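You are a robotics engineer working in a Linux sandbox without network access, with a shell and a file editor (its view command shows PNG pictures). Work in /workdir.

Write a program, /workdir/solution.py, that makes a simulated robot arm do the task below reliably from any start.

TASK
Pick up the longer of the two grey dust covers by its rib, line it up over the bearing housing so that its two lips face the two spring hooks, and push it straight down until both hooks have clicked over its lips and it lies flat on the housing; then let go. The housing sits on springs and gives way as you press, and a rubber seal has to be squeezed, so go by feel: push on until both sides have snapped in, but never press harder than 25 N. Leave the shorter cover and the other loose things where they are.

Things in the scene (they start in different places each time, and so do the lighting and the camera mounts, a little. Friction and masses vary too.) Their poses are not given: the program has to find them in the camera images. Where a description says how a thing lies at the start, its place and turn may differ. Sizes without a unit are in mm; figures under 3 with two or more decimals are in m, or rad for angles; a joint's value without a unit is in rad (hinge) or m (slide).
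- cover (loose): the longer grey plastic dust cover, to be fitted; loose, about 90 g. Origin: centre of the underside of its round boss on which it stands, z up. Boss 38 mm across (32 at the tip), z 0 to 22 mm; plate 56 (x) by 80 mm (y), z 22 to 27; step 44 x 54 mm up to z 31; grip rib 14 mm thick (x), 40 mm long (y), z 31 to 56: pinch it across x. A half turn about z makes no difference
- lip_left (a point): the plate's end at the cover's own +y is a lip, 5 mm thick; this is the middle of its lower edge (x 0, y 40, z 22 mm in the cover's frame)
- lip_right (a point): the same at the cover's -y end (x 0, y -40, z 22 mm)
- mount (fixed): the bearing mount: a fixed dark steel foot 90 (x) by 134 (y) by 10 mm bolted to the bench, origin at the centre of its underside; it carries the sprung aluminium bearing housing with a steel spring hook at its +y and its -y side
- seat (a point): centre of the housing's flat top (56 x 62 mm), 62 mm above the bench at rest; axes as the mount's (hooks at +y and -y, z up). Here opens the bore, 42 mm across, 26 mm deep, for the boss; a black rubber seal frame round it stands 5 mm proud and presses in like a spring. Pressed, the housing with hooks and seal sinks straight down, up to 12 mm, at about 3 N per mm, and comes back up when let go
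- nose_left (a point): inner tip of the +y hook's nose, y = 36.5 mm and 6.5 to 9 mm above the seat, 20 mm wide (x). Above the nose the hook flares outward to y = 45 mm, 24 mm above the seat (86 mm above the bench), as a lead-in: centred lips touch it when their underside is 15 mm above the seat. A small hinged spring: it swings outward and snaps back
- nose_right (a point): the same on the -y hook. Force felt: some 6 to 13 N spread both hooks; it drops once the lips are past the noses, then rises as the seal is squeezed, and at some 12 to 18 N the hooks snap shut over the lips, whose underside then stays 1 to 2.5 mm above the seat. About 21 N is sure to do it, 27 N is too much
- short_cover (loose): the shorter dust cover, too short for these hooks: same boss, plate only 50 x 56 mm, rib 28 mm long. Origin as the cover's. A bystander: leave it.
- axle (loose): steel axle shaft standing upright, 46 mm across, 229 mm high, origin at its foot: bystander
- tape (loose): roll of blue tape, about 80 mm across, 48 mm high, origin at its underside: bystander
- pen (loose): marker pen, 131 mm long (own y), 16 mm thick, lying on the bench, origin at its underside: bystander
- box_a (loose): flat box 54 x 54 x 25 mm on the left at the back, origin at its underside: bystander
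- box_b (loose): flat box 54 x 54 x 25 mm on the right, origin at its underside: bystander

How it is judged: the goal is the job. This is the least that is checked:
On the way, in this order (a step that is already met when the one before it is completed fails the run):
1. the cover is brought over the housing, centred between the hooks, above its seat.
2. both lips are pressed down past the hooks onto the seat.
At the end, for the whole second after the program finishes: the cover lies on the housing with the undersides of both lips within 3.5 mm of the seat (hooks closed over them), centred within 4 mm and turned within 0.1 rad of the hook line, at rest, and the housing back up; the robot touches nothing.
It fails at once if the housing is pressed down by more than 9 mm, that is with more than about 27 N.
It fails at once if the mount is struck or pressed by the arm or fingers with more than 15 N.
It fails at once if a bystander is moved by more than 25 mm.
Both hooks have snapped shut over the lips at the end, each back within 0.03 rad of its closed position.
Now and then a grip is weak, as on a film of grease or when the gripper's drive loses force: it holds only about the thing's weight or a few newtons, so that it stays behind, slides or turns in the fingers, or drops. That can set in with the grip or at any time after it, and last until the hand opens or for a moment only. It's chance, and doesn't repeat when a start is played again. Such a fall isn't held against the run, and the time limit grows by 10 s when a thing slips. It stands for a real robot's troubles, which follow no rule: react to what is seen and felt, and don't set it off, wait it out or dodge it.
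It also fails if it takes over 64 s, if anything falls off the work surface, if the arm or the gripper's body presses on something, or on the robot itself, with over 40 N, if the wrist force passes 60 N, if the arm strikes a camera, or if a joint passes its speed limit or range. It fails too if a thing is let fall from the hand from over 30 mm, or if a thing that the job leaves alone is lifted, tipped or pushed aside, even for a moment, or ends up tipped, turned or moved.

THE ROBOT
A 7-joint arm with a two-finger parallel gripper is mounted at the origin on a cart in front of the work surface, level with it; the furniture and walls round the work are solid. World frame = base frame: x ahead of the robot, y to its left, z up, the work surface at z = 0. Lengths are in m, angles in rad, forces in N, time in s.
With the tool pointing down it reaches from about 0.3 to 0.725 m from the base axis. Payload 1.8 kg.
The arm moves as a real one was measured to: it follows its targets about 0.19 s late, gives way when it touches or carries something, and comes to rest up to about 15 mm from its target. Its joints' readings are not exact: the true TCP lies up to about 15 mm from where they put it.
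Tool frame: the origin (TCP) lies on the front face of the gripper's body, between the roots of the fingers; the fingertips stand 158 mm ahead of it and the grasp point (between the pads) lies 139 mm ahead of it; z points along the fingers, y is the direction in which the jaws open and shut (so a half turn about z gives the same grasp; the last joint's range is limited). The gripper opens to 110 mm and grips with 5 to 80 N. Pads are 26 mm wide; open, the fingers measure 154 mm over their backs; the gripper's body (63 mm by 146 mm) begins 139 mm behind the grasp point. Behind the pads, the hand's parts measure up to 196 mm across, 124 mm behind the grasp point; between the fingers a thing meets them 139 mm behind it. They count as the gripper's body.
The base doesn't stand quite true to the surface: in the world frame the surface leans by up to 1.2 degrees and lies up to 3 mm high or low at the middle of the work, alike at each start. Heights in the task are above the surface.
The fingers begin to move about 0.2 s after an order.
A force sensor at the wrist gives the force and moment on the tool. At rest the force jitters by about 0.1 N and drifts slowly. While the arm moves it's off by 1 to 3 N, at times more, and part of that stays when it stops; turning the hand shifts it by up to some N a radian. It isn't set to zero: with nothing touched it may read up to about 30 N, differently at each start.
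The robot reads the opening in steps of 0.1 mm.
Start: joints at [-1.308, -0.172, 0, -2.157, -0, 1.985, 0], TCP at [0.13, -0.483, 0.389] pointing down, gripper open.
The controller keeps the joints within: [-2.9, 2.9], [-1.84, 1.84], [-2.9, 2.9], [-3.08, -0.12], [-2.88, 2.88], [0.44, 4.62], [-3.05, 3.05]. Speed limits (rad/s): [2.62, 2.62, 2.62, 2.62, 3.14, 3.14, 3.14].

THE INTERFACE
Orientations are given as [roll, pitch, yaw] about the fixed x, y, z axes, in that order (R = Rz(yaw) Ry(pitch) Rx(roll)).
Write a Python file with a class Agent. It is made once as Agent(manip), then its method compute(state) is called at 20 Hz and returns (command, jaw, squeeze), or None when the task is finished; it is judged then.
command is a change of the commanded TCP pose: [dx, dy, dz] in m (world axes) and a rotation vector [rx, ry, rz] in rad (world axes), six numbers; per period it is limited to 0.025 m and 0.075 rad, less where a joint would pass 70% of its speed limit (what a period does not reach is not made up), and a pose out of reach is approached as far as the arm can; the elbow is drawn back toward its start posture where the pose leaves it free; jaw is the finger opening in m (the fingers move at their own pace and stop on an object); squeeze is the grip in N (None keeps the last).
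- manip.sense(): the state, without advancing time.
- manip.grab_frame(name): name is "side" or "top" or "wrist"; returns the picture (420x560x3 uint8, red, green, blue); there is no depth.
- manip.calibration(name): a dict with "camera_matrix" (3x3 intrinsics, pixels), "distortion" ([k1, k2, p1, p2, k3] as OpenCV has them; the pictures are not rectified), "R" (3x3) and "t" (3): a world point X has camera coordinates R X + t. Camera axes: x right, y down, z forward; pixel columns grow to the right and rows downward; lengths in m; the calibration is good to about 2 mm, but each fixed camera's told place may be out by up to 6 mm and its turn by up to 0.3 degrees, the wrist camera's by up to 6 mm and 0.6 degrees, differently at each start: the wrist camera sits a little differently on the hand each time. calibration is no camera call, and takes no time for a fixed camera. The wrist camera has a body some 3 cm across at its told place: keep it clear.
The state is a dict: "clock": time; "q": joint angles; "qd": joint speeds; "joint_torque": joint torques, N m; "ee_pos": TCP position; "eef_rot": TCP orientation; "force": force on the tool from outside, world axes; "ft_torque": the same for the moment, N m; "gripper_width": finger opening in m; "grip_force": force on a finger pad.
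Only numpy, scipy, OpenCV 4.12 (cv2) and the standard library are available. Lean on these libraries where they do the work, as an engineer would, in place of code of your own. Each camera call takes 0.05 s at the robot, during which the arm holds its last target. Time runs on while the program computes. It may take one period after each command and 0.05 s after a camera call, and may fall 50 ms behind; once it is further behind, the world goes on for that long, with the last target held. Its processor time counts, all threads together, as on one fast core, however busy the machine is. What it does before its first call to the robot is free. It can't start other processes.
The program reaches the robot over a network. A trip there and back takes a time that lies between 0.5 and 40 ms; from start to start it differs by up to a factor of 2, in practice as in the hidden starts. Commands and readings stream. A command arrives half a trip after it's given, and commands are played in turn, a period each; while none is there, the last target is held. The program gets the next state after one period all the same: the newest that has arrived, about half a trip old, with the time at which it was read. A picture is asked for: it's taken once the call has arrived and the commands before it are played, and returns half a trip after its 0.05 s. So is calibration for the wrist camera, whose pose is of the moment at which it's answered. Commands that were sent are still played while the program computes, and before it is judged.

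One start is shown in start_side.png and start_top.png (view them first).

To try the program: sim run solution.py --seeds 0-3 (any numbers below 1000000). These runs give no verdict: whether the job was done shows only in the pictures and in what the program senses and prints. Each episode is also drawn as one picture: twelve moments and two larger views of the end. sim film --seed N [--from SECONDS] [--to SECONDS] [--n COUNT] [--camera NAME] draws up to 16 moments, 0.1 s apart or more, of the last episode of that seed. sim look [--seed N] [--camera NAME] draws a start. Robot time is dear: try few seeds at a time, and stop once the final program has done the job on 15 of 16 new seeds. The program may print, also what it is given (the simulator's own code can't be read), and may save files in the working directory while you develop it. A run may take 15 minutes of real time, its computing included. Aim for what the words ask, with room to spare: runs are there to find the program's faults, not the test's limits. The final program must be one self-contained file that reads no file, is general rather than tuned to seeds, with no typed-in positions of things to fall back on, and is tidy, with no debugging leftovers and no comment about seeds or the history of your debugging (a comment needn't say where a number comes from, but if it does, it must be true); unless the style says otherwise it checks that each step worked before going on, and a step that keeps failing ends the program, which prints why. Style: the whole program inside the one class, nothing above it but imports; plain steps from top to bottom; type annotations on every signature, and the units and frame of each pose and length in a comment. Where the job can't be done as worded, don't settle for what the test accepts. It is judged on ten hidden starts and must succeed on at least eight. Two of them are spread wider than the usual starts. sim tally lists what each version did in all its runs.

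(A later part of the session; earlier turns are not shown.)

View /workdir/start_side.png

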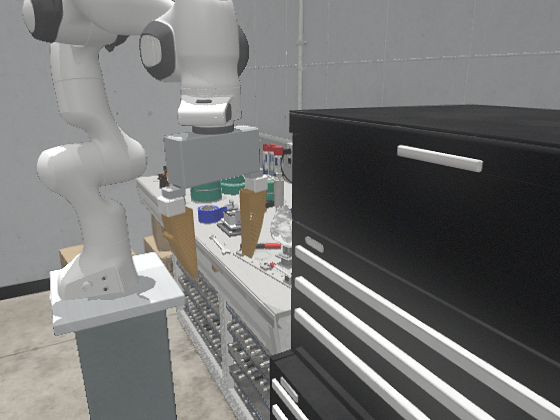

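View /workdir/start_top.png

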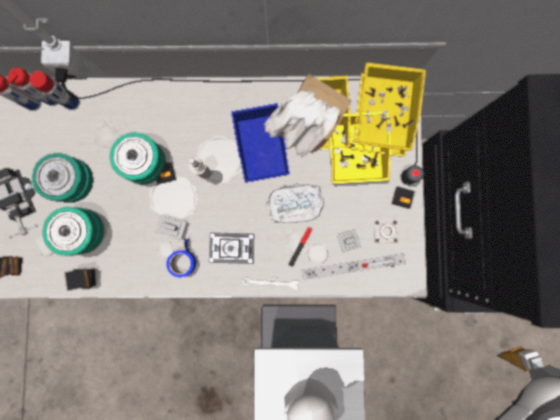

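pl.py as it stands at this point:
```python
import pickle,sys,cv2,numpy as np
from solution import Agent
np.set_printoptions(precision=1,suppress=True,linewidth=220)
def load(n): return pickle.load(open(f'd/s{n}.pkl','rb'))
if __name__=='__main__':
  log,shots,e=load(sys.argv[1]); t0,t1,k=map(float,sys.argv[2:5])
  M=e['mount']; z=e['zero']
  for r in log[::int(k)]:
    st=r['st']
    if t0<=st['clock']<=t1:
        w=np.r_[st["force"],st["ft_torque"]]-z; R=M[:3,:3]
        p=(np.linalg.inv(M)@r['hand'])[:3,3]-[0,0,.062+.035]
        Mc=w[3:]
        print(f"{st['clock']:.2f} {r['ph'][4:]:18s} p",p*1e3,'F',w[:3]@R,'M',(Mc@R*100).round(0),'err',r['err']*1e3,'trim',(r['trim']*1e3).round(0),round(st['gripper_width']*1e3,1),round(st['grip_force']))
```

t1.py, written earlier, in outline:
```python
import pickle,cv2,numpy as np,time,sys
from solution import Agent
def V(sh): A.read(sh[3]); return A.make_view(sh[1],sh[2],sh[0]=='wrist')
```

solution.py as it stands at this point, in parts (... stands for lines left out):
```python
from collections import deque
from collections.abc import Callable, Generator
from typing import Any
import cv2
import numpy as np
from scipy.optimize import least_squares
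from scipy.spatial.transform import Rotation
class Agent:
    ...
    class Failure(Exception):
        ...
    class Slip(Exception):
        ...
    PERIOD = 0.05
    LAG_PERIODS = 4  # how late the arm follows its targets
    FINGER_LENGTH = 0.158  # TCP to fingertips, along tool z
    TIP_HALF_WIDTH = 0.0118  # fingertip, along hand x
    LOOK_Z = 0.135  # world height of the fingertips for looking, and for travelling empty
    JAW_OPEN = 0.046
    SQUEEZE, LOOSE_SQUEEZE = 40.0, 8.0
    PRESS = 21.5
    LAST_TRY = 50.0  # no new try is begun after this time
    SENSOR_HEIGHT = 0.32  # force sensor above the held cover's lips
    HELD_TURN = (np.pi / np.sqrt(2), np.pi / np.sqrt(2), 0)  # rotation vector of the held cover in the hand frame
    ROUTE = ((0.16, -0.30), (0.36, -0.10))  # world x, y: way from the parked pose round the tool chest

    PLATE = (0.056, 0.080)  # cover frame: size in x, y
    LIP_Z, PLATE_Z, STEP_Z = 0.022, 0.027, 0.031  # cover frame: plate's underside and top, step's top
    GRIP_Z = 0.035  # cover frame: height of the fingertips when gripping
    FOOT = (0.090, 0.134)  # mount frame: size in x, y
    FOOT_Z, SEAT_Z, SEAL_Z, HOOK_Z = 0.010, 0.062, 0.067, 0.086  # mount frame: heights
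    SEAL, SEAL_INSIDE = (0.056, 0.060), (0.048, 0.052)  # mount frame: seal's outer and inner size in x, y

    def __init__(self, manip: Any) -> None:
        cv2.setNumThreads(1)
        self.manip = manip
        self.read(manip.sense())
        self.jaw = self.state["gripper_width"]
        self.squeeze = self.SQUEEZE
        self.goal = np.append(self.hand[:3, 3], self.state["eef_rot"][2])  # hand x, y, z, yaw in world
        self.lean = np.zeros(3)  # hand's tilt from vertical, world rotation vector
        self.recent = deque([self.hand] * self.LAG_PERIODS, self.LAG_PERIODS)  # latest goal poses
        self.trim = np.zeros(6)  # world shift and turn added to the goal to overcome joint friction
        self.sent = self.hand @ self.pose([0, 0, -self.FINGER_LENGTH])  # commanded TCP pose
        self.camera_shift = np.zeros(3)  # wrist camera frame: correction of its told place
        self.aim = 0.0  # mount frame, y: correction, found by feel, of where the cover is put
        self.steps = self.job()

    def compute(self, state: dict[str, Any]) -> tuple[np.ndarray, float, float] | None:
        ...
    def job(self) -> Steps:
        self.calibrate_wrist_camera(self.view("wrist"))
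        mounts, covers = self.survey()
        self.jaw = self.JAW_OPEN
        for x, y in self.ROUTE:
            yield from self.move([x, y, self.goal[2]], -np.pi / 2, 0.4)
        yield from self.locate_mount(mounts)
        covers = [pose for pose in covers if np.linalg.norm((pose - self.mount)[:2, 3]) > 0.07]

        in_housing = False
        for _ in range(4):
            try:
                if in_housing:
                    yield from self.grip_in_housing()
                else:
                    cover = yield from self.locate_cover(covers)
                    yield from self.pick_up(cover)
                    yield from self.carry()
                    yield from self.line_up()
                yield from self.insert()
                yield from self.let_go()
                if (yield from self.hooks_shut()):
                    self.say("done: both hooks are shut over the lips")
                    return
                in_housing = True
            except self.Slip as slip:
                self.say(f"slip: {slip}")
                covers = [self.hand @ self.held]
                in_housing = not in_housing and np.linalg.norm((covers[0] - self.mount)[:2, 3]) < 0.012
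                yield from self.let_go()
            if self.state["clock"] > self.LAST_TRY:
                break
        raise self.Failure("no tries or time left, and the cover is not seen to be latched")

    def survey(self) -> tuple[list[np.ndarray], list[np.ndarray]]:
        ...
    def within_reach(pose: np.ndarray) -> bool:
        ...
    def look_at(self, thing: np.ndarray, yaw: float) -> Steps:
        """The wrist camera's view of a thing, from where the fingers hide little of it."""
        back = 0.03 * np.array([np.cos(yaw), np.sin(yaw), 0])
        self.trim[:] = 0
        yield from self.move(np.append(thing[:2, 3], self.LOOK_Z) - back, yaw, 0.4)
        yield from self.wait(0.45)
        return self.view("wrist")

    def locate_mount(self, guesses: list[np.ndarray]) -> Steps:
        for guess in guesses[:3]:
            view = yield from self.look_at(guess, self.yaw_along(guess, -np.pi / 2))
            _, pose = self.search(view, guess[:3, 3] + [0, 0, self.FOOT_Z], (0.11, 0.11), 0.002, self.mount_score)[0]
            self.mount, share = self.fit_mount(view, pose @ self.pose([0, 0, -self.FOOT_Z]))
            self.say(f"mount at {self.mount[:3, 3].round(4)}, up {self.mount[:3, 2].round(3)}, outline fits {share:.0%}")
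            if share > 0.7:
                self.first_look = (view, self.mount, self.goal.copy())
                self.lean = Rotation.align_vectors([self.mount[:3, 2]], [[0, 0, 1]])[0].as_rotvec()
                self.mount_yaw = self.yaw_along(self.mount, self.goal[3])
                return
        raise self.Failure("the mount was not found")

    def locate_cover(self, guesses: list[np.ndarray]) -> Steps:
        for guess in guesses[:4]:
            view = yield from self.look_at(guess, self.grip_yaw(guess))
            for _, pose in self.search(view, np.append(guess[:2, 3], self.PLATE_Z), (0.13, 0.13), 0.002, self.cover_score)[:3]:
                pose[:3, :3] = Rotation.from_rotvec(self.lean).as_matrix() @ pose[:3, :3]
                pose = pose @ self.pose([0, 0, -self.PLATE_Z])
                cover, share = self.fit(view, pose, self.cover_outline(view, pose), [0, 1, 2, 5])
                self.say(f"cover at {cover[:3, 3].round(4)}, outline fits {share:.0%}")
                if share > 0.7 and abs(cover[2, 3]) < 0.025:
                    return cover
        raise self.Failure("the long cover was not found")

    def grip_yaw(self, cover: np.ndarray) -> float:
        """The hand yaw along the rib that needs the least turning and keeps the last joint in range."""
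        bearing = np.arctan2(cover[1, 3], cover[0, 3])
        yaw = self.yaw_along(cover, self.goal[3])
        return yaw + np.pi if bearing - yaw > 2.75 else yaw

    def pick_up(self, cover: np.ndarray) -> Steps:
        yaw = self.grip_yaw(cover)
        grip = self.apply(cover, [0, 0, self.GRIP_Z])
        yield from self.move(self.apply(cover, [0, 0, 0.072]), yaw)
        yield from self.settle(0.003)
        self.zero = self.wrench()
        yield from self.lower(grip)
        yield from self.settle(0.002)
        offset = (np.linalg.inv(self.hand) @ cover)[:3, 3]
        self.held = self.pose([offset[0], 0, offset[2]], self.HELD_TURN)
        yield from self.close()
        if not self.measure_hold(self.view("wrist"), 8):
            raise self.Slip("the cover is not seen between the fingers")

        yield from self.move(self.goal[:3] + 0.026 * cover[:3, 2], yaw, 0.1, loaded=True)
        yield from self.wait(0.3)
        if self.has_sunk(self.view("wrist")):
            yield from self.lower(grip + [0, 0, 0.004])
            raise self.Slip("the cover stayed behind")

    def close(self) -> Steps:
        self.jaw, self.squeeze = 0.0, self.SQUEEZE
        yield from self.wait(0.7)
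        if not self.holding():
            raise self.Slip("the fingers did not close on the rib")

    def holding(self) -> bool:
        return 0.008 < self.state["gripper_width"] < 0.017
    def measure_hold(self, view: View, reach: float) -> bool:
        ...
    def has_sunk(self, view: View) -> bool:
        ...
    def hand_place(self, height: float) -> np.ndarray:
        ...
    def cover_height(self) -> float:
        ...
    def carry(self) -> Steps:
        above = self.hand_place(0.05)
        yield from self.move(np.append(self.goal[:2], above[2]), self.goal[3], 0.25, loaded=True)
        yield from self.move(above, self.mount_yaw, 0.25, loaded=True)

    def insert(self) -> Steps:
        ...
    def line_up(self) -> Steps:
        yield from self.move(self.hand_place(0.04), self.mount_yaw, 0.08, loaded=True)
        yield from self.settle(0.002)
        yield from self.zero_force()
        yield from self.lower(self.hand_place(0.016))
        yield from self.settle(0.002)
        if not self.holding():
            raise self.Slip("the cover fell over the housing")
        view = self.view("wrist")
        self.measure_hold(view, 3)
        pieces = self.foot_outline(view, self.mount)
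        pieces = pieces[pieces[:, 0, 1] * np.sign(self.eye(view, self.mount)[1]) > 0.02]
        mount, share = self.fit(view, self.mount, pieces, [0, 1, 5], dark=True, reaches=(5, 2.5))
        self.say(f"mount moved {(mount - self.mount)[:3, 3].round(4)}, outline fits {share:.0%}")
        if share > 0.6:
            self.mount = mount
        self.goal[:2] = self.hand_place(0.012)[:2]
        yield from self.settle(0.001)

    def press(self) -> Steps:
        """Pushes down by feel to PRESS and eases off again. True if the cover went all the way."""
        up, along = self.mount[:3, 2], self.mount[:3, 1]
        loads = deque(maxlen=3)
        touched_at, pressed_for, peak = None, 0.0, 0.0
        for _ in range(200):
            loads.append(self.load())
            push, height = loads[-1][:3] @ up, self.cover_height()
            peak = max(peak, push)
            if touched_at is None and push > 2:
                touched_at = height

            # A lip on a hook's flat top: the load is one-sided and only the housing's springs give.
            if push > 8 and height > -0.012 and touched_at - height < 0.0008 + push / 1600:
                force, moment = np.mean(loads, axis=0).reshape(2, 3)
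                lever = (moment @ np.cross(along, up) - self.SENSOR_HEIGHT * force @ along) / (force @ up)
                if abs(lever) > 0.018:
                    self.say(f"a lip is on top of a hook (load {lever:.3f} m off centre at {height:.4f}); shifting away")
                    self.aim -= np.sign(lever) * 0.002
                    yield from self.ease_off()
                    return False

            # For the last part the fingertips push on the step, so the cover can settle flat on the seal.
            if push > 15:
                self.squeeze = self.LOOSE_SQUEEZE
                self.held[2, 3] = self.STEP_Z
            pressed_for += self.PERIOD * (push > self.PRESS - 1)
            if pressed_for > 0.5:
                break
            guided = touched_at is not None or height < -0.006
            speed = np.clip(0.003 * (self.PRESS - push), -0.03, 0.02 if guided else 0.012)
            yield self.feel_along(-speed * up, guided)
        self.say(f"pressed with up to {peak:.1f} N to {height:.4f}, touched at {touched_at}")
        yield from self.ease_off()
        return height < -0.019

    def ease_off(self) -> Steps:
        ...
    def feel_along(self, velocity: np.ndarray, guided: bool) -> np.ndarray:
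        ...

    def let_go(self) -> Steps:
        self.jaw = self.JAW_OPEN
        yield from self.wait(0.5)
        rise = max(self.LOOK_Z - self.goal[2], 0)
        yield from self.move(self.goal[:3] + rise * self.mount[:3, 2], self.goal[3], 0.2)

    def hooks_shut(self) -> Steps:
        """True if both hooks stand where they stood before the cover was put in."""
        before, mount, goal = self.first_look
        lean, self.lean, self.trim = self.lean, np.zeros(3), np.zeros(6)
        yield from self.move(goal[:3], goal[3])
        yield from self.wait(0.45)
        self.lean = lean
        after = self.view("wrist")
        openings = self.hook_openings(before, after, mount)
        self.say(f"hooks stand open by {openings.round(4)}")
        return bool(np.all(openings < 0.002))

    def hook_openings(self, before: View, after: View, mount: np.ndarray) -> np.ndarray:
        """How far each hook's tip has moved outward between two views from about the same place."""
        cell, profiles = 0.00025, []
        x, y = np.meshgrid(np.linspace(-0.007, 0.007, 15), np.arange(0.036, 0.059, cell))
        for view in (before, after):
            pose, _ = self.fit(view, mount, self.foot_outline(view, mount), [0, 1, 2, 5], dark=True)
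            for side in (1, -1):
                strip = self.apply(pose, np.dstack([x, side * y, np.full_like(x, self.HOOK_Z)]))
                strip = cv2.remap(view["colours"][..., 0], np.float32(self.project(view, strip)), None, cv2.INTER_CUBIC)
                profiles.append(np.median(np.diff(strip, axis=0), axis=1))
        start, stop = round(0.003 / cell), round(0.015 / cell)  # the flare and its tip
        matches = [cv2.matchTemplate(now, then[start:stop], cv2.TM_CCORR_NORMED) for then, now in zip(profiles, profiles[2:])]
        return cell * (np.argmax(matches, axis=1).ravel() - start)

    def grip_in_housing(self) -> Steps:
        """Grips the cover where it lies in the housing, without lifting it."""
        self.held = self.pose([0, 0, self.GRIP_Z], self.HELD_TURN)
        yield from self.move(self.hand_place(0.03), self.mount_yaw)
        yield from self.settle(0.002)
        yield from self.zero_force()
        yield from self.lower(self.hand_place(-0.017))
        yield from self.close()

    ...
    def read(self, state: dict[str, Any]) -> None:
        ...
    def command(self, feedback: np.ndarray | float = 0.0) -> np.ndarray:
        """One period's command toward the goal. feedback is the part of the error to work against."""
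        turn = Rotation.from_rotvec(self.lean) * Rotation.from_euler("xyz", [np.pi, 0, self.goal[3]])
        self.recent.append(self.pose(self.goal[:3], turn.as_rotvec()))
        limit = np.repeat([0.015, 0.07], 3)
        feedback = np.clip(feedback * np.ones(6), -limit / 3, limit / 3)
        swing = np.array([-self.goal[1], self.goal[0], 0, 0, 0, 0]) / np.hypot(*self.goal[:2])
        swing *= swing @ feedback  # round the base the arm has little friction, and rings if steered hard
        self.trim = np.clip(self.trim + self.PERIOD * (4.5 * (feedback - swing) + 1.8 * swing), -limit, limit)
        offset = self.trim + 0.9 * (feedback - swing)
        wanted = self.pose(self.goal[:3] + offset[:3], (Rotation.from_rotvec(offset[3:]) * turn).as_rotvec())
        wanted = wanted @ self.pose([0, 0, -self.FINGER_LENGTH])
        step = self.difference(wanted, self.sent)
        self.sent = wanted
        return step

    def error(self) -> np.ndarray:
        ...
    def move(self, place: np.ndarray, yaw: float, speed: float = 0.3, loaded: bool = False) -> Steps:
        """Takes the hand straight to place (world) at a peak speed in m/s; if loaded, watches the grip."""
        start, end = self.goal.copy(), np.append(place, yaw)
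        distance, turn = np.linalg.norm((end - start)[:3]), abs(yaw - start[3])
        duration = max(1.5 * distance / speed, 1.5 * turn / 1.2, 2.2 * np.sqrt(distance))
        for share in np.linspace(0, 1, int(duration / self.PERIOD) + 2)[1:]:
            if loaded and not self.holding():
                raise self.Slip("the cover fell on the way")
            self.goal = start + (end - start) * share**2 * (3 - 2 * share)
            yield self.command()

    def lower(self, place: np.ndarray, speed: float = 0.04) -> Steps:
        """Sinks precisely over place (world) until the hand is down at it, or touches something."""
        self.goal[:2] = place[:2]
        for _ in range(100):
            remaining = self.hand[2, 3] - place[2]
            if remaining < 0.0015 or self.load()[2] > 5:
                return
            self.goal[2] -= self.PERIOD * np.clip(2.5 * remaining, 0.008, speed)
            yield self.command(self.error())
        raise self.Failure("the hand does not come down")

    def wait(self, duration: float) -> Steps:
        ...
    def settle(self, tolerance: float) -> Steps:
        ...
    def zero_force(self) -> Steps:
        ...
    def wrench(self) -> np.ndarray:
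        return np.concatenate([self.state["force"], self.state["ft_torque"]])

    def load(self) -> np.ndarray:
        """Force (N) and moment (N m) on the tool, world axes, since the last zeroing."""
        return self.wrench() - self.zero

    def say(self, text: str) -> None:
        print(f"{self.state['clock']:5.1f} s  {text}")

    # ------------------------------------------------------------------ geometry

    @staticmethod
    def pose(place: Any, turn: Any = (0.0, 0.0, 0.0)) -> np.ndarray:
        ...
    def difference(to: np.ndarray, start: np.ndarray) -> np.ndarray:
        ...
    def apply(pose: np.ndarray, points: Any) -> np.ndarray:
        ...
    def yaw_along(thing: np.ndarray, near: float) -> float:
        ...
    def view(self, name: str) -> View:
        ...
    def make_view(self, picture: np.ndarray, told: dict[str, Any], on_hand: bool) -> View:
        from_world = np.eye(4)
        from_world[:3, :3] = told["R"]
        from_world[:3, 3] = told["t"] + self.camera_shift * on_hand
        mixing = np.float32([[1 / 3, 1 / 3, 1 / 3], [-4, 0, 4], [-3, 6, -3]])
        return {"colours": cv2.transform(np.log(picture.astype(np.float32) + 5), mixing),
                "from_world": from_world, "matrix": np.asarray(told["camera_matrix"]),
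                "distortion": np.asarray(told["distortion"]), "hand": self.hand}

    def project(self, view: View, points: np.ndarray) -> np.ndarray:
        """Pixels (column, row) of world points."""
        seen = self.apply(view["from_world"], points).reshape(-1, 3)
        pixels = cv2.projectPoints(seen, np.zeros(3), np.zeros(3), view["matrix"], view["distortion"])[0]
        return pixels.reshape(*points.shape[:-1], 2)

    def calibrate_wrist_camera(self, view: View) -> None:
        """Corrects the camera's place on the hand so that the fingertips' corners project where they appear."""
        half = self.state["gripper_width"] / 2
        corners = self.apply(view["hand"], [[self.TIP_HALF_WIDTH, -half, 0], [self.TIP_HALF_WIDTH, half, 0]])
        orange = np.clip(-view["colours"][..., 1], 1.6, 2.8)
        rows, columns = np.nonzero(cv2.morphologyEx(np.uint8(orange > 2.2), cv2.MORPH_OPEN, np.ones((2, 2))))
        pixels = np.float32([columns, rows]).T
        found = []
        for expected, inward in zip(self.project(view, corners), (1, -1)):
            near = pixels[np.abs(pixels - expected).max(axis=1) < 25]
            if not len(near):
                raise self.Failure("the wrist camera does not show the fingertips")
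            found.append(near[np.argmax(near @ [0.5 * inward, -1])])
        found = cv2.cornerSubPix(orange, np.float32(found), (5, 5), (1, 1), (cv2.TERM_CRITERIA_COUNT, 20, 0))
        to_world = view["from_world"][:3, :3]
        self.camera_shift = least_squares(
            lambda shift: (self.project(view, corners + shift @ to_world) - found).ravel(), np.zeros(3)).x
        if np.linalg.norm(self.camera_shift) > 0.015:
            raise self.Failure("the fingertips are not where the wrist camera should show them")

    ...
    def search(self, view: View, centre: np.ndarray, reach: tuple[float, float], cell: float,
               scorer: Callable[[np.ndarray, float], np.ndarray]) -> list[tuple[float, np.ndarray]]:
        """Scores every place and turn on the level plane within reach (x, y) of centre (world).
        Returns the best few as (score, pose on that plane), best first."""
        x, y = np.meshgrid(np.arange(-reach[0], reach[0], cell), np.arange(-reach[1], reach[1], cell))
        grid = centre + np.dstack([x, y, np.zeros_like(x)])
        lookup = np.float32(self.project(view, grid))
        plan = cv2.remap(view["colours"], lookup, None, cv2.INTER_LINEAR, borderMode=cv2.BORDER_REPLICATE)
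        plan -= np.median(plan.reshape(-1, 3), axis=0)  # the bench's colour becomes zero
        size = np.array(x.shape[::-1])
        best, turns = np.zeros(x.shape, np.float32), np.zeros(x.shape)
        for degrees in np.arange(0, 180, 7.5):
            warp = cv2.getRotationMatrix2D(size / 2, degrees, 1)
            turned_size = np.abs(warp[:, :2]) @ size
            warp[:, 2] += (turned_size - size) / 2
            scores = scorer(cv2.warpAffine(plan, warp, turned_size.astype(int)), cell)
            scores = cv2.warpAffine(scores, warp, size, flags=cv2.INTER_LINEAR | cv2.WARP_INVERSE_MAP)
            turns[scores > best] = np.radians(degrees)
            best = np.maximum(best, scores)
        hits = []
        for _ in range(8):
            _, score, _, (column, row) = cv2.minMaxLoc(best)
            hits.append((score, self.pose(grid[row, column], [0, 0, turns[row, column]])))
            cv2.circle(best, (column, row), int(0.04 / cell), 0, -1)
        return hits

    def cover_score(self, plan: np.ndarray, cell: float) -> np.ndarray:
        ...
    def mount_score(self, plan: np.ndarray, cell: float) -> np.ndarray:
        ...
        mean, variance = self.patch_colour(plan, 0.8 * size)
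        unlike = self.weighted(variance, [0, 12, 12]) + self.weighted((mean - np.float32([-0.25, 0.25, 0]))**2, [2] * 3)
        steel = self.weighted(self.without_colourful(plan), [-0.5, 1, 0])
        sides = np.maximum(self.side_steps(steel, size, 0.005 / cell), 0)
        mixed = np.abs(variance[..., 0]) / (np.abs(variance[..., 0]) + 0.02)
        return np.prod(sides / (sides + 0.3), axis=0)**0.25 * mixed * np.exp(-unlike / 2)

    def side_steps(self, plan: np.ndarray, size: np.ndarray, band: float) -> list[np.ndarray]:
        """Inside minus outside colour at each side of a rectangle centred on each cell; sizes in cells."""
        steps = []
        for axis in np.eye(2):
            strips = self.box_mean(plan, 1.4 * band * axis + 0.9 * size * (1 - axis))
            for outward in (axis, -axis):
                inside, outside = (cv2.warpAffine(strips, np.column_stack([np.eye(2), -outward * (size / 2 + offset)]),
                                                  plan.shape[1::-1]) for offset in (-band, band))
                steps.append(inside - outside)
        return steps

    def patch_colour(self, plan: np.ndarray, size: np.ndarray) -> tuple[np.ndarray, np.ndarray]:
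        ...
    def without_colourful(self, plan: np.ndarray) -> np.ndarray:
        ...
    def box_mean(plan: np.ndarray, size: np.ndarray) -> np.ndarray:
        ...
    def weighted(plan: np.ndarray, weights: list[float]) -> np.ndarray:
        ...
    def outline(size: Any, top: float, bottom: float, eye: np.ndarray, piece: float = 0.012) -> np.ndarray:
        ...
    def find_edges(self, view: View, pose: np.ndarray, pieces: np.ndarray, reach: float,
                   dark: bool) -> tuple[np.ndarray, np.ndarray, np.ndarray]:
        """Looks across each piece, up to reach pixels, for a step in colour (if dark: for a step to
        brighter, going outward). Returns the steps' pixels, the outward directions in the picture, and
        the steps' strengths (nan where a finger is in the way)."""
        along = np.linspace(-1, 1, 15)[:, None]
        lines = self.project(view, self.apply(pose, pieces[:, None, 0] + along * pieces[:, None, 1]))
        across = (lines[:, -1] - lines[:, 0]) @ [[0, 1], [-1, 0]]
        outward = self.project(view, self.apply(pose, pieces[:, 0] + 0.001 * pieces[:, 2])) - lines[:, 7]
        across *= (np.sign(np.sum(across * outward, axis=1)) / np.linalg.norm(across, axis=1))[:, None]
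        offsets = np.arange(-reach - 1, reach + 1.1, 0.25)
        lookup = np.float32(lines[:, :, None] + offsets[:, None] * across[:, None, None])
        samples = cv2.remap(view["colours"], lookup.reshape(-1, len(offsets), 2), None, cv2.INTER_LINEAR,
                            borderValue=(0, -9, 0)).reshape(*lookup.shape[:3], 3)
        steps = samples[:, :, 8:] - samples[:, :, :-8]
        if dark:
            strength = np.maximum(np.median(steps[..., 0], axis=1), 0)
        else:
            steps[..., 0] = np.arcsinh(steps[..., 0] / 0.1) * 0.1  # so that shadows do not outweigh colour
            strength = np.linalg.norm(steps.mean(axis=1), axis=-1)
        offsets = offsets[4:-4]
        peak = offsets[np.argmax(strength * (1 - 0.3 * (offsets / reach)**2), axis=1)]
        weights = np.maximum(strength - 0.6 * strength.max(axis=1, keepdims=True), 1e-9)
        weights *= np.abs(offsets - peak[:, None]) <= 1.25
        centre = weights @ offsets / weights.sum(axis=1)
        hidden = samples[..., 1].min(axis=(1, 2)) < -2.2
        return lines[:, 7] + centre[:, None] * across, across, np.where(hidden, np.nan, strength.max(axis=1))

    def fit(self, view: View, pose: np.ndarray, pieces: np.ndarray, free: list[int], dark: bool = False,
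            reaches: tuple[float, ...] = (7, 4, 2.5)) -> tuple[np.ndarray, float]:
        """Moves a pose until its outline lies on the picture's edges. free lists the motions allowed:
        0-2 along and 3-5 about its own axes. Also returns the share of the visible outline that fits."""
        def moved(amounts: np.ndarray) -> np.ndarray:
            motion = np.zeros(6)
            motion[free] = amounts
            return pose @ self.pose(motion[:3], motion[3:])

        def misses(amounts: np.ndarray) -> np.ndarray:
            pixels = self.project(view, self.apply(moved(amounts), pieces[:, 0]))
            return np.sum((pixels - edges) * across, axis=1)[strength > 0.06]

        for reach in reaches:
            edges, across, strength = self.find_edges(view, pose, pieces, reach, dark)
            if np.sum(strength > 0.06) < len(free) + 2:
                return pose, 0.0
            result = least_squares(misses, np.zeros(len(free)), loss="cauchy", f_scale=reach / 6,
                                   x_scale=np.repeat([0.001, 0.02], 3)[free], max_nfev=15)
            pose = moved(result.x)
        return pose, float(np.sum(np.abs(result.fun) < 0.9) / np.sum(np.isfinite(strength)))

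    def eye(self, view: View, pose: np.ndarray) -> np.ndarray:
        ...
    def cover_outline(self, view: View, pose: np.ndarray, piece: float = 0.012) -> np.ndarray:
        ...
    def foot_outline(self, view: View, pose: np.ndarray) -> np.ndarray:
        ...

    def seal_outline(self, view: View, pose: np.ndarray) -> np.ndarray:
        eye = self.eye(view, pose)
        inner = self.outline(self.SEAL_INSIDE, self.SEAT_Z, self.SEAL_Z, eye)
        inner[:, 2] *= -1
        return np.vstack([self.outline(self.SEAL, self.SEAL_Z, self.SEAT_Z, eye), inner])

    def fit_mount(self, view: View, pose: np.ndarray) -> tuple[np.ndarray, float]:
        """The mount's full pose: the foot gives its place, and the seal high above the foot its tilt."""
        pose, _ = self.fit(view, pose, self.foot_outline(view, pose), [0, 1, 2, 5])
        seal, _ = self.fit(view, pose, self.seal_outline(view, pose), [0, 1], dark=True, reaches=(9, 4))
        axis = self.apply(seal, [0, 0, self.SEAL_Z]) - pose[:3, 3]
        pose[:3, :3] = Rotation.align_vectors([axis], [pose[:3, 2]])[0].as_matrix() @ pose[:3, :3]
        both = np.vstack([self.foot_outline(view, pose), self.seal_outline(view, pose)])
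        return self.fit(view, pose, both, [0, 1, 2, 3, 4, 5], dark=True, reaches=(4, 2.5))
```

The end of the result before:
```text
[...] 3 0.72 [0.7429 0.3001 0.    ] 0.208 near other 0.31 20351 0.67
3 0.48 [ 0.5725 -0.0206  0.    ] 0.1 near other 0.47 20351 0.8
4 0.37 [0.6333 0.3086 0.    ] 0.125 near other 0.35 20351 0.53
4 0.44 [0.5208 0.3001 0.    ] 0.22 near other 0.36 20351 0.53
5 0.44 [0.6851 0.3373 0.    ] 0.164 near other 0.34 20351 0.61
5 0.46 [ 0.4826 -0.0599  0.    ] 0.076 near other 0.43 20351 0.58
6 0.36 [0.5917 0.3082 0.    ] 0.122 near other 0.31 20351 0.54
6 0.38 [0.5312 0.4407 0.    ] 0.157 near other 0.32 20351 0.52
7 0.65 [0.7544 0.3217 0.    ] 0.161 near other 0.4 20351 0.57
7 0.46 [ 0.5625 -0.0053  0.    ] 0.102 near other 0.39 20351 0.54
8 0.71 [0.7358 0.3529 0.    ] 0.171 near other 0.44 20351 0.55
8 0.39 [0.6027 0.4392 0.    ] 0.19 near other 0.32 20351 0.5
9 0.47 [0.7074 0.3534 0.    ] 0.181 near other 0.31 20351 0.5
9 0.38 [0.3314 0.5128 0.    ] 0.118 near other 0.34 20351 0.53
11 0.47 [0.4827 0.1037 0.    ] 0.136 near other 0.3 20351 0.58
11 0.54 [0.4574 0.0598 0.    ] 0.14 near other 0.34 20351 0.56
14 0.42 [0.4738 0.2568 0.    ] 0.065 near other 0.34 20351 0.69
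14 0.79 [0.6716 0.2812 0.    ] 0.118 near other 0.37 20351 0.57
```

```bash
cd /workdir; python3 - <<'E'
s=open('solution.py').read()
def rep(a,b,new):
    global s
    i=s.index(a); j=s.index(b,i) if b else len(s); s=s[:i]+new+s[j:]
rep("        if dark:\n","        offsets = offsets[4:-4]",'''        brightening = np.maximum(np.median(steps[..., 0], axis=1), 0)
        steps[..., 0] = np.arcsinh(steps[..., 0] / 0.06) * 0.06  # so that shadows do not outweigh colour
        strength = np.where(np.reshape(black, (-1, 1)), brightening, np.linalg.norm(steps.mean(axis=1), axis=-1))
''')
s=s.replace("dark: bool) ->","black: bool | np.ndarray) ->").replace("dark: bool = False,\n            reaches","\n            black: bool | np.ndarray = False, reaches").replace("reach, dark)","reach, black)").replace("(if dark: for a step to","(where black: for a step to")
s=s.replace("[0, 1, 5], dark=True,","[0, 1, 5],").replace("[0, 1, 2, 5], dark=True)","[0, 1, 2, 5])").replace("dark=True, reaches=(9, 4)","black=True, reaches=(9, 4)")
rep("        both = np.vstack",None,'''        both = np.vstack([self.foot_outline(view, pose), self.seal_outline(view, pose)])
        return self.fit(view, pose, both, [0, 1, 2, 3, 4, 5], black=both[:, 0, 2] > self.FOOT_Z, reaches=(4, 2.5))
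''')
s=s.replace("(0.056, 0.060), (0.048, 0.052)","(0.0555, 0.0595), (0.0475, 0.0515)")
open('solution.py','w').write(s)
E
cat > t9.py <<'E'
from pl import *
np.set_printoptions(precision=4)
import t1
A=t1.A;o=[]
for n in sys.argv[1:]:
    log,sh,e=load(n); A.camera_shift=e['camera_shift']; s=sh[2]; v=t1.V(s)
    c=v['hand'][:3,3]+.03*v['hand'][:3,0]; c[2]=.01
    sc,p=A.search(v,c,(.11,.11),.002,A.mount_score)[0]; m,f=A.fit_mount(v,p@A.pose([0,0,-.01]))
    pc=np.vstack([A.foot_outline(v,m),A.seal_outline(v,m)])
    s2=sh[3]; v2=t1.V(s2); c=v2['hand'][:3,3]+.03*v2['hand'][:3,0]; c[2]=.027
    _,p=A.search(v2,c,(.13,.13),.002,A.cover_score)[0]; p[:3,:3]=Agent.pose([0,0,0],np.cross([0,0,1],m[:3,2]))[:3,:3]@p[:3,:3]; p=p@A.pose([0,0,-.027]); cv,f2=A.fit(v2,p,A.cover_outline(v2,p),[0,1,2,5])
    print(n,round(sc,2),m[:3,3],m[:3,2],round(f,2),'cover',cv[:3,3],round(f2,2))
    o.append(t1.show((s[1]*.7).astype(np.uint8),v,m,pc,m[:3,3]+[0,0,.04],80,3))
while len(o)%4:o.append(o[0]*0)
cv2.imwrite('m.png',np.vstack([np.hstack(o[i:i+4]) for i in range(0,len(o),4)]))
E
python3 t9.py 0 1 2 3 4 5 6 7 8 9 11 14
```

View /workdir/m.png

```text
0 0.32 [ 0.4882  0.1974 -0.0032] [-0.0373  0.0246  0.999 ] 0.98 cover [ 0.5219 -0.1502  0.0048] 1.0
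1 0.48 [ 0.553   0.2559 -0.0004] [-0.0343  0.0203  0.9992] 0.98 cover [ 0.4785 -0.1228  0.005 ] 1.0
2 0.51 [ 0.5203  0.3133 -0.0019] [-0.025   0.0178  0.9995] 0.95 cover [ 0.531  -0.1538  0.0075] 1.0
3 0.44 [0.5734 0.2124 0.0009] [-0.0356  0.0248  0.9991] 0.97 cover [ 0.5242 -0.1034  0.0074] 1.0
4 0.45 [ 0.5279  0.3203 -0.0027] [-0.0345  0.019   0.9992] 0.97 cover [0.4882 0.5215 0.001 ] 1.0
5 0.48 [ 0.5792  0.2231 -0.0014] [-0.031   0.0274  0.9991] 1.0 cover [ 0.5435 -0.1271  0.0065] 1.0
6 0.44 [ 0.5253  0.2279 -0.0006] [-0.034   0.0214  0.9992] 0.97 cover [0.4125 0.369  0.0018] 1.0
7 0.5 [ 0.6103  0.2888 -0.0005] [-0.0309  0.0147  0.9994] 0.97 cover [ 0.4777 -0.0547  0.0047] 1.0
8 0.5 [ 0.584   0.3225 -0.0014] [-0.0291  0.0243  0.9993] 0.97 cover [0.4847 0.3068 0.0014] 0.9
9 0.46 [ 0.5489  0.2782 -0.0049] [-0.0338  0.0316  0.9989] 0.95 cover [ 0.456   0.4939 -0.0026] 1.0
11 0.36 [ 0.5734  0.2007 -0.001 ] [-0.0381 -0.0093  0.9992] 0.62 cover [ 0.5291  0.0814 -0.0076] 0.35
14 0.39 [ 0.4622  0.308  -0.0019] [-0.038   0.0191  0.9991] 1.0 cover [0.5937 0.3421 0.0015] 1.0
```

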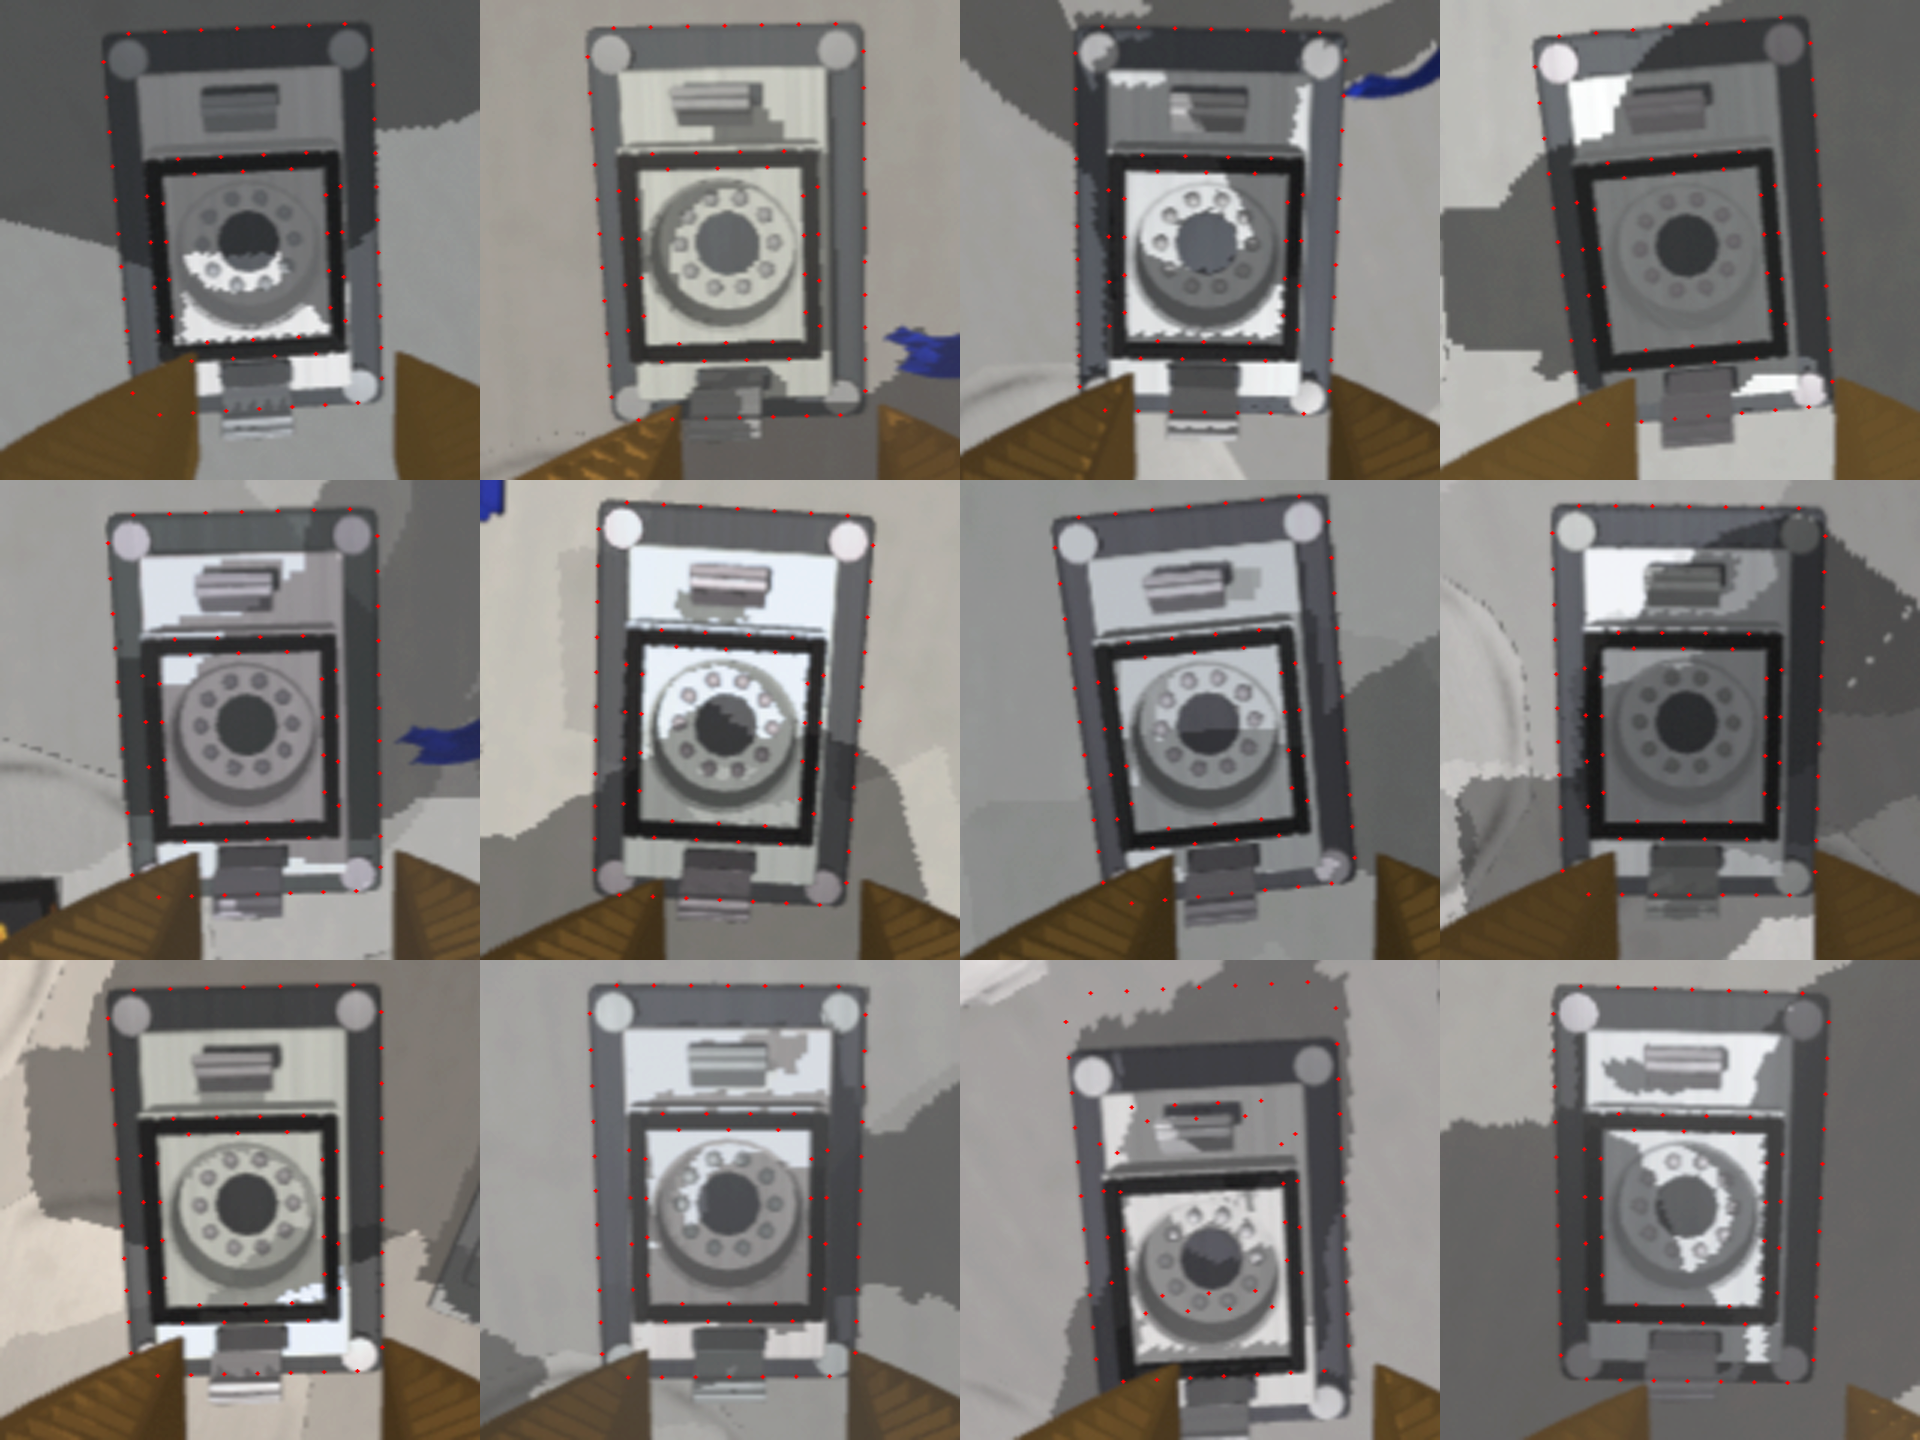

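```bash
cd /workdir; python3 - <<'E'
s=open('solution.py').read()
def rep(a,b,new):
    global s
    i=s.index(a); j=s.index(b,i) if b else len(s); s=s[:i]+new+s[j:]
def sub(a,b):
    global s
    assert a in s,a
    s=s.replace(a,b)
# goal carries the lean
rep("        self.goal = np.append(self.hand","        self.recent =",'''        # The hand's goal: world x, y, z, yaw, and its lean from vertical as a world rotation vector.
        self.goal = np.concatenate([self.hand[:3, 3], [state["eef_rot"][2]], np.zeros(3)])
        self.lean = np.zeros(3)  # the lean that makes the hand square to the bench
''')
sub("        self.read(manip.sense())\n        self.jaw = self.state[","        state = manip.sense()\n        self.read(state)\n        self.jaw = state[")
sub('''turn = Rotation.from_rotvec(self.lean) * Rotation.from_euler("xyz", [np.pi, 0, self.goal[3]])''','''turn = Rotation.from_rotvec(self.goal[4:]) * Rotation.from_euler("xyz", [np.pi, 0, self.goal[3]])''')
rep("    def move(","        distance, turn",'''    def move(self, place: np.ndarray, yaw: float, lean: np.ndarray, speed: float = 0.3, loaded: bool = False) -> Steps:
        """Takes the hand straight to place (world) at a peak speed in m/s; if loaded, watches the grip."""
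        start, end = self.goal.copy(), np.concatenate([place, [yaw], lean])
''')
sub("abs(yaw - start[3])","np.linalg.norm((end - start)[3:])")
sub("    def lower(self",'''    def rise(self, height: float, speed: float, loaded: bool = False) -> Steps:
        """Lifts the hand square to the bench up to a world height."""
        place = self.goal[:3] + max(height - self.goal[2], 0) * self.mount[:3, 2]
        yield from self.move(place, self.goal[3], self.goal[4:], speed, loaded)

    def lower(self''')
sub("self.move([x, y, self.goal[2]], -np.pi / 2, 0.4)","self.move(np.array([x, y, self.goal[2]]), -np.pi / 2, self.lean, 0.4)")
sub("- back, yaw, 0.4)","- back, yaw, self.lean, 0.4)")
rep("            _, pose = self.search(view, guess[:3, 3] + [0, 0, self.FOOT_Z]","            self.say(f\"mount at",'''            self.mount, share = self.fit_mount(view, guess)
''')
sub("                    return cover\n","                    self.spot_axle(view, cover)\n                    return cover\n")
rep("    def pick_up(","        self.zero = self.wrench()",'''    def pick_up(self, cover: np.ndarray) -> Steps:
        yaw = self.grip_yaw(cover)
        grip = self.apply(cover, [0, 0, self.GRIP_Z])
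        lean = self.lean.copy()
        if self.axle is not None:  # lean the gripper's wide body away; the fingers tilt the cover as they close
            side = np.sign((self.axle - grip) @ cover[:3, 0])
            lean -= side * self.AXLE_LEAN * cover[:3, 1]
        yield from self.move(self.apply(cover, [0, 0, 0.092]), yaw, lean)
        yield from self.settle(0.004)
''')
sub('''        yield from self.lower(grip)
        yield from self.settle(0.002)
        offset = (np.linalg.inv(self.hand) @ cover)[:3, 3]
        self.held = self.pose([offset[0], 0, offset[2]], self.HELD_TURN)
''','''        yield from self.lower(grip, 0.06)
        offset = (cover[:3, 3] - self.hand[:3, 3]) @ self.hand[:3, :3]
        self.held = self.pose([offset[0], 0, offset[2]], self.HELD_TURN)
        if offset[2] > self.GRIP_Z + 0.012:
            self.axle = self.hand[:3, 3] + 0.1 * np.sign(self.lever(self.load(), self.hand[:3, 1])) * self.hand[:3, 1]
            raise self.Slip("something is in the hand's way")
        yield from self.settle(0.002)
        self.held[2, 3] = (cover[:3, 3] - self.hand[:3, 3]) @ self.hand[:3, 2]
''')
sub("yield from self.move(self.goal[:3] + 0.026 * cover[:3, 2], yaw, 0.1, loaded=True)","yield from self.rise(self.goal[2] + 0.026, 0.1, loaded=True)")
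sub('''        if not self.holding():
            raise self.Slip("the fingers did not close on the rib")
''','''        if not self.holding():
            raise self.Slip("the fingers did not close on the rib")
        if self.state["grip_force"] < self.SQUEEZE / 4:
            raise self.Slip("the grip is weak")
''')
sub("yield from self.move(np.append(self.goal[:2], above[2]), self.goal[3], 0.25, loaded=True)","yield from self.rise(above[2], 0.25, loaded=True)")
sub("self.move(above, self.mount_yaw, 0.25,","self.move(above, self.mount_yaw, self.lean, 0.25,")
sub("self.mount_yaw, 0.08, loaded","self.mount_yaw, self.lean, 0.08, loaded")
sub("self.move(self.hand_place(0.03), self.mount_yaw)","self.move(self.hand_place(0.03), self.mount_yaw, self.lean)")
rep("        rise = max(self.LOOK_Z","\n    def hooks_shut","        yield from self.rise(self.LOOK_Z, 0.2)\n")
rep("        lean, self.lean, self.trim =","        after =",'''        self.trim[:] = 0
        yield from self.move(goal[:3], goal[3], goal[4:])
        yield from self.wait(0.45)
''')
rep("                force, moment = np.mean(loads","                if abs(lever)","                lever = self.lever(np.mean(loads, axis=0), along)\n")
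sub("    def say(self",'''    def lever(self, load: np.ndarray, along: np.ndarray) -> float:
        """How far from the hand's axis, along a level world direction, an upward load acts."""
        force, moment, up = load[:3], load[3:], self.mount[:3, 2]
        return float((moment @ np.cross(along, up) - self.SENSOR_HEIGHT * force @ along) / (force @ up))

    def say(self''')
rep("            # For the last part","            pressed_for +=",'''            if push > 15:
                self.squeeze = self.LOOSE_SQUEEZE  # so that the cover can pivot and lie flat on the seal
''')
sub("        return height < -0.019\n","        return touched_at is not None and (height < -0.017 or touched_at - height > 0.0145)\n")
sub("40.0, 8.0","40.0, 15.0")
sub("LIP_Z, PLATE_Z, STEP_Z = 0.022, 0.027, 0.031  # cover frame: plate's underside and top, step's top","LIP_Z, PLATE_Z = 0.022, 0.027  # cover frame: the plate's underside and top")
sub("GRIP_Z = 0.035","GRIP_Z = 0.036")
sub("    LAST_TRY =","    AXLE_LEAN = 0.17  # by which the hand leans away from an axle next to the cover\n    LAST_TRY =")
sub("        self.steps = self.job()","        self.axle = None  # world place of the axle, if it is in the way of the gripper's body\n        self.steps = self.job()")
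sub("    def side_steps(",'''    def seal_score(self, plan: np.ndarray, cell: float) -> np.ndarray:
        """High where a seal-sized black frame surrounds something much brighter."""
        steps = self.side_steps(plan[..., 0], np.array(self.SEAL_INSIDE) / cell, 0.002 / cell)
        return np.prod(np.maximum(steps, 0), axis=0)**0.25

    def spot_axle(self, view: View, cover: np.ndarray) -> None:
        """Looks for the axle's silhouette on either side of the cover, where the gripper's body will be."""
        x, y = np.meshgrid(np.arange(0.06, 0.116, 0.003), np.arange(-0.066, 0.067, 0.003))
        feet = np.column_stack([x.ravel(), y.ravel(), np.zeros(x.size)])
        feet, up = self.apply(cover, np.vstack([feet, -feet])), cover[:3, 2]
        across = np.cross(up, feet - self.eye(view, np.eye(4)))
        across /= np.linalg.norm(across, axis=1, keepdims=True)
        heights, radii = np.transpose(self.AXLE_PROFILE)
        offsets = np.multiply.outer([1, -1], [radii - 0.003, radii + 0.003])  # left/right, inside/outside, height
        points = feet[:, None, None, None] + offsets[..., None] * across[:, None, None, None] + np.outer(heights, up)
        colours = self.sample(view, points)
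        hidden = colours[..., 1].min(axis=2) < self.ORANGE
        inside, outside = colours[:, :, 0], colours[:, :, 1]
        shaft = heights < 0.1  # plain and dark, unlike the shiny steps above it
        step = outside[..., 0] - inside[..., 0]
        step = np.where(shaft, np.maximum(step, 0), np.abs(step))
        grey = np.linalg.norm(inside[..., 1:] - np.median(view["colours"][::8, ::8, 1:], axis=(0, 1)), axis=-1) < 0.3
        evidence = np.where(hidden, 0.3, grey * step / (step + 0.05)).mean(axis=2)
        spread = np.ma.array(inside[..., 0], mask=hidden | ~shaft).std(axis=(1, 2)).filled(0)
        scores = np.sqrt(evidence.prod(axis=1)) * np.exp(-(spread / 0.2)**2)
        self.say(f"axle score {scores.max():.2f}")
        if scores.max() > 0.5:
            self.axle = feet[np.argmax(scores)]
            self.say(f"the axle stands close by, at {self.axle.round(3)}")

    def side_steps(''')
sub("    def calibrate_wrist_camera(",'''    def sample(self, view: View, points: np.ndarray) -> np.ndarray:
        """The picture's colours at an array of world points."""
        return self.colours_at(view, self.project(view, points))

    @staticmethod
    def colours_at(view: View, pixels: np.ndarray) -> np.ndarray:
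        """The colours at an array of pixels; outside the picture they read as a finger's orange."""
        lookup = np.float32(pixels).reshape(len(pixels), -1, 2)
        colours = cv2.remap(view["colours"], lookup, None, cv2.INTER_LINEAR, borderValue=(3, -3, 0))
        return colours.reshape(*pixels.shape[:-1], 3)

    def calibrate_wrist_camera(''')
rep("        lookup = np.float32(lines[:, :, None]","        steps = samples","        samples = self.colours_at(view, lines[:, :, None] + offsets[:, None] * across[:, None, None])\n")
rep("        lookup = np.float32(self.project(view, grid))","        plan -= np.median","        plan = self.sample(view, grid)\n")
sub(".min(axis=(1, 2)) < -2.2",".min(axis=(1, 2)) < self.ORANGE")
rep("                strip = self.apply(pose, np.dstack","                profiles.append","                strip = self.sample(view, self.apply(pose, np.dstack([x, side * y, np.full_like(x, self.HOOK_Z)])))[..., 0]\n")
sub("\n\n    def __init__",'''
    # The axle's silhouette as (height, radius): shaft, collar, threaded end.
    AXLE_PROFILE = (*((0.005 + 0.012 * i, 0.020) for i in range(8)),
                    (0.115, 0.0235), (0.135, 0.0235), (0.19, 0.0095), (0.205, 0.007), (0.22, 0.007))
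    ORANGE = -2.2  # blue-to-red channel of a view: the fingers are below this

    def __init__''')
rep("    def fit_mount(","        both = np.vstack",'''    def fit_mount(self, view: View, guess: np.ndarray) -> tuple[np.ndarray, float]:
        """The mount's full pose and the share of its outline that fits. The black seal is found first;
        the offset of the foot far below it gives the tilt."""
        _, pose = self.search(view, guess[:3, 3] + [0, 0, self.SEAL_Z], (0.08, 0.08), 0.001, self.seal_score)[0]
        quarter_turns = np.round(self.difference(guess, pose)[5] / (np.pi / 2))  # the seal is nearly square
        pose = pose @ self.pose([0, 0, -self.SEAL_Z], [0, 0, quarter_turns * np.pi / 2])
        seal, _ = self.fit(view, pose, self.seal_outline(view, pose), [0, 1, 2, 5], black=True, reaches=(5, 3))
        pose, _ = self.fit(view, seal, self.foot_outline(view, seal), [0, 1])
        axis = self.apply(seal, [0, 0, self.SEAL_Z]) - pose[:3, 3]
        pose[:3, :3] = Rotation.align_vectors([axis], [pose[:3, 2]])[0].as_matrix() @ pose[:3, :3]
''')
open('solution.py','w').write(s)
s=open('t9.py').read()
s=s.replace("sc,p=A.search(v,c,(.11,.11),.002,A.mount_score)[0]; m,f=A.fit_mount(v,p@A.pose([0,0,-.01]))","import time;t=time.time();m,f=A.fit_mount(v,A.pose(c*[1,1,0],[0,0,np.arctan2(v['hand'][1,0],v['hand'][0,0])+np.pi/2]));sc=time.time()-t")
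s=s.replace("    o.append(t1","    t=time.time();A.spot_axle(v2,cv);print('   ',time.time()-t)\n    o.append(t1")
open('t9.py','w').write(s)
E
python3 t9.py 0 1 2 3 4 5 6 7 8 9 11 14 | paste - - - | cut -c1-200
```

```text
0 0.14 [ 0.4882  0.1974 -0.0032] [-0.0373  0.0246  0.999 ] 0.98 cover [ 0.5219 -0.1502  0.0048] 1.0	  6.8 s  axle score 0.36	    0.053411245346069336
1 0.21 [ 0.553   0.2559 -0.0004] [-0.0343  0.0203  0.9992] 0.98 cover [ 0.4785 -0.1228  0.005 ] 1.0	  8.0 s  axle score 0.52	  8.0 s  the axle stands close by, at [ 0.439 -0.059  0.002]
    0.041426897048950195	2 0.13 [ 0.5203  0.3133 -0.0019] [-0.0249  0.0177  0.9995] 0.95 cover [ 0.531  -0.1538  0.0075] 1.0	  7.4 s  axle score 0.32
    0.05119609832763672	3 0.19 [0.5734 0.2124 0.0009] [-0.0356  0.0249  0.9991] 0.97 cover [ 0.5242 -0.1034  0.0074] 1.0	  7.1 s  axle score 0.48
    0.05016899108886719	4 0.12 [ 0.5279  0.3203 -0.0027] [-0.0345  0.0191  0.9992] 0.97 cover [0.4882 0.5215 0.001 ] 1.0	  6.8 s  axle score 0.37
    0.043558597564697266	5 0.12 [ 0.5792  0.2231 -0.0014] [-0.031   0.0274  0.9991] 1.0 cover [ 0.5435 -0.1271  0.0065] 1.0	  6.8 s  axle score 0.43
    0.030371904373168945	6 0.1 [ 0.5253  0.2279 -0.0006] [-0.034   0.0214  0.9992] 0.97 cover [0.4125 0.369  0.0018] 1.0	  6.7 s  axle score 0.36
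    0.029726505279541016	7 0.1 [ 0.6103  0.2888 -0.0005] [-0.0309  0.0146  0.9994] 0.97 cover [ 0.4777 -0.0547  0.0047] 1.0	  7.2 s  axle score 0.49
    0.03003978729248047	8 0.1 [ 0.584   0.3225 -0.0014] [-0.0291  0.0243  0.9993] 0.97 cover [0.4847 0.3068 0.0014] 0.9	  6.7 s  axle score 0.33
    0.03069019317626953	9 0.1 [ 0.5489  0.2782 -0.0049] [-0.0338  0.0317  0.9989] 0.95 cover [ 0.456   0.4939 -0.0026] 1.0	  6.7 s  axle score 0.33
    0.0313720703125	11 0.1 [ 0.5816  0.2171 -0.0005] [-0.0228  0.0194  0.9996] 0.98 cover [ 0.5288  0.0808 -0.0077] 0.35	  6.0 s  axle score 0.44
    0.031331777572631836	14 0.1 [ 0.4622  0.308  -0.0019] [-0.038   0.0191  0.9991] 1.0 cover [0.5937 0.3421 0.0015] 1.0	  8.3 s  axle score 0.81
  8.3 s  the axle stands close by, at [0.671 0.285 0.006]	    0.031123876571655273
```

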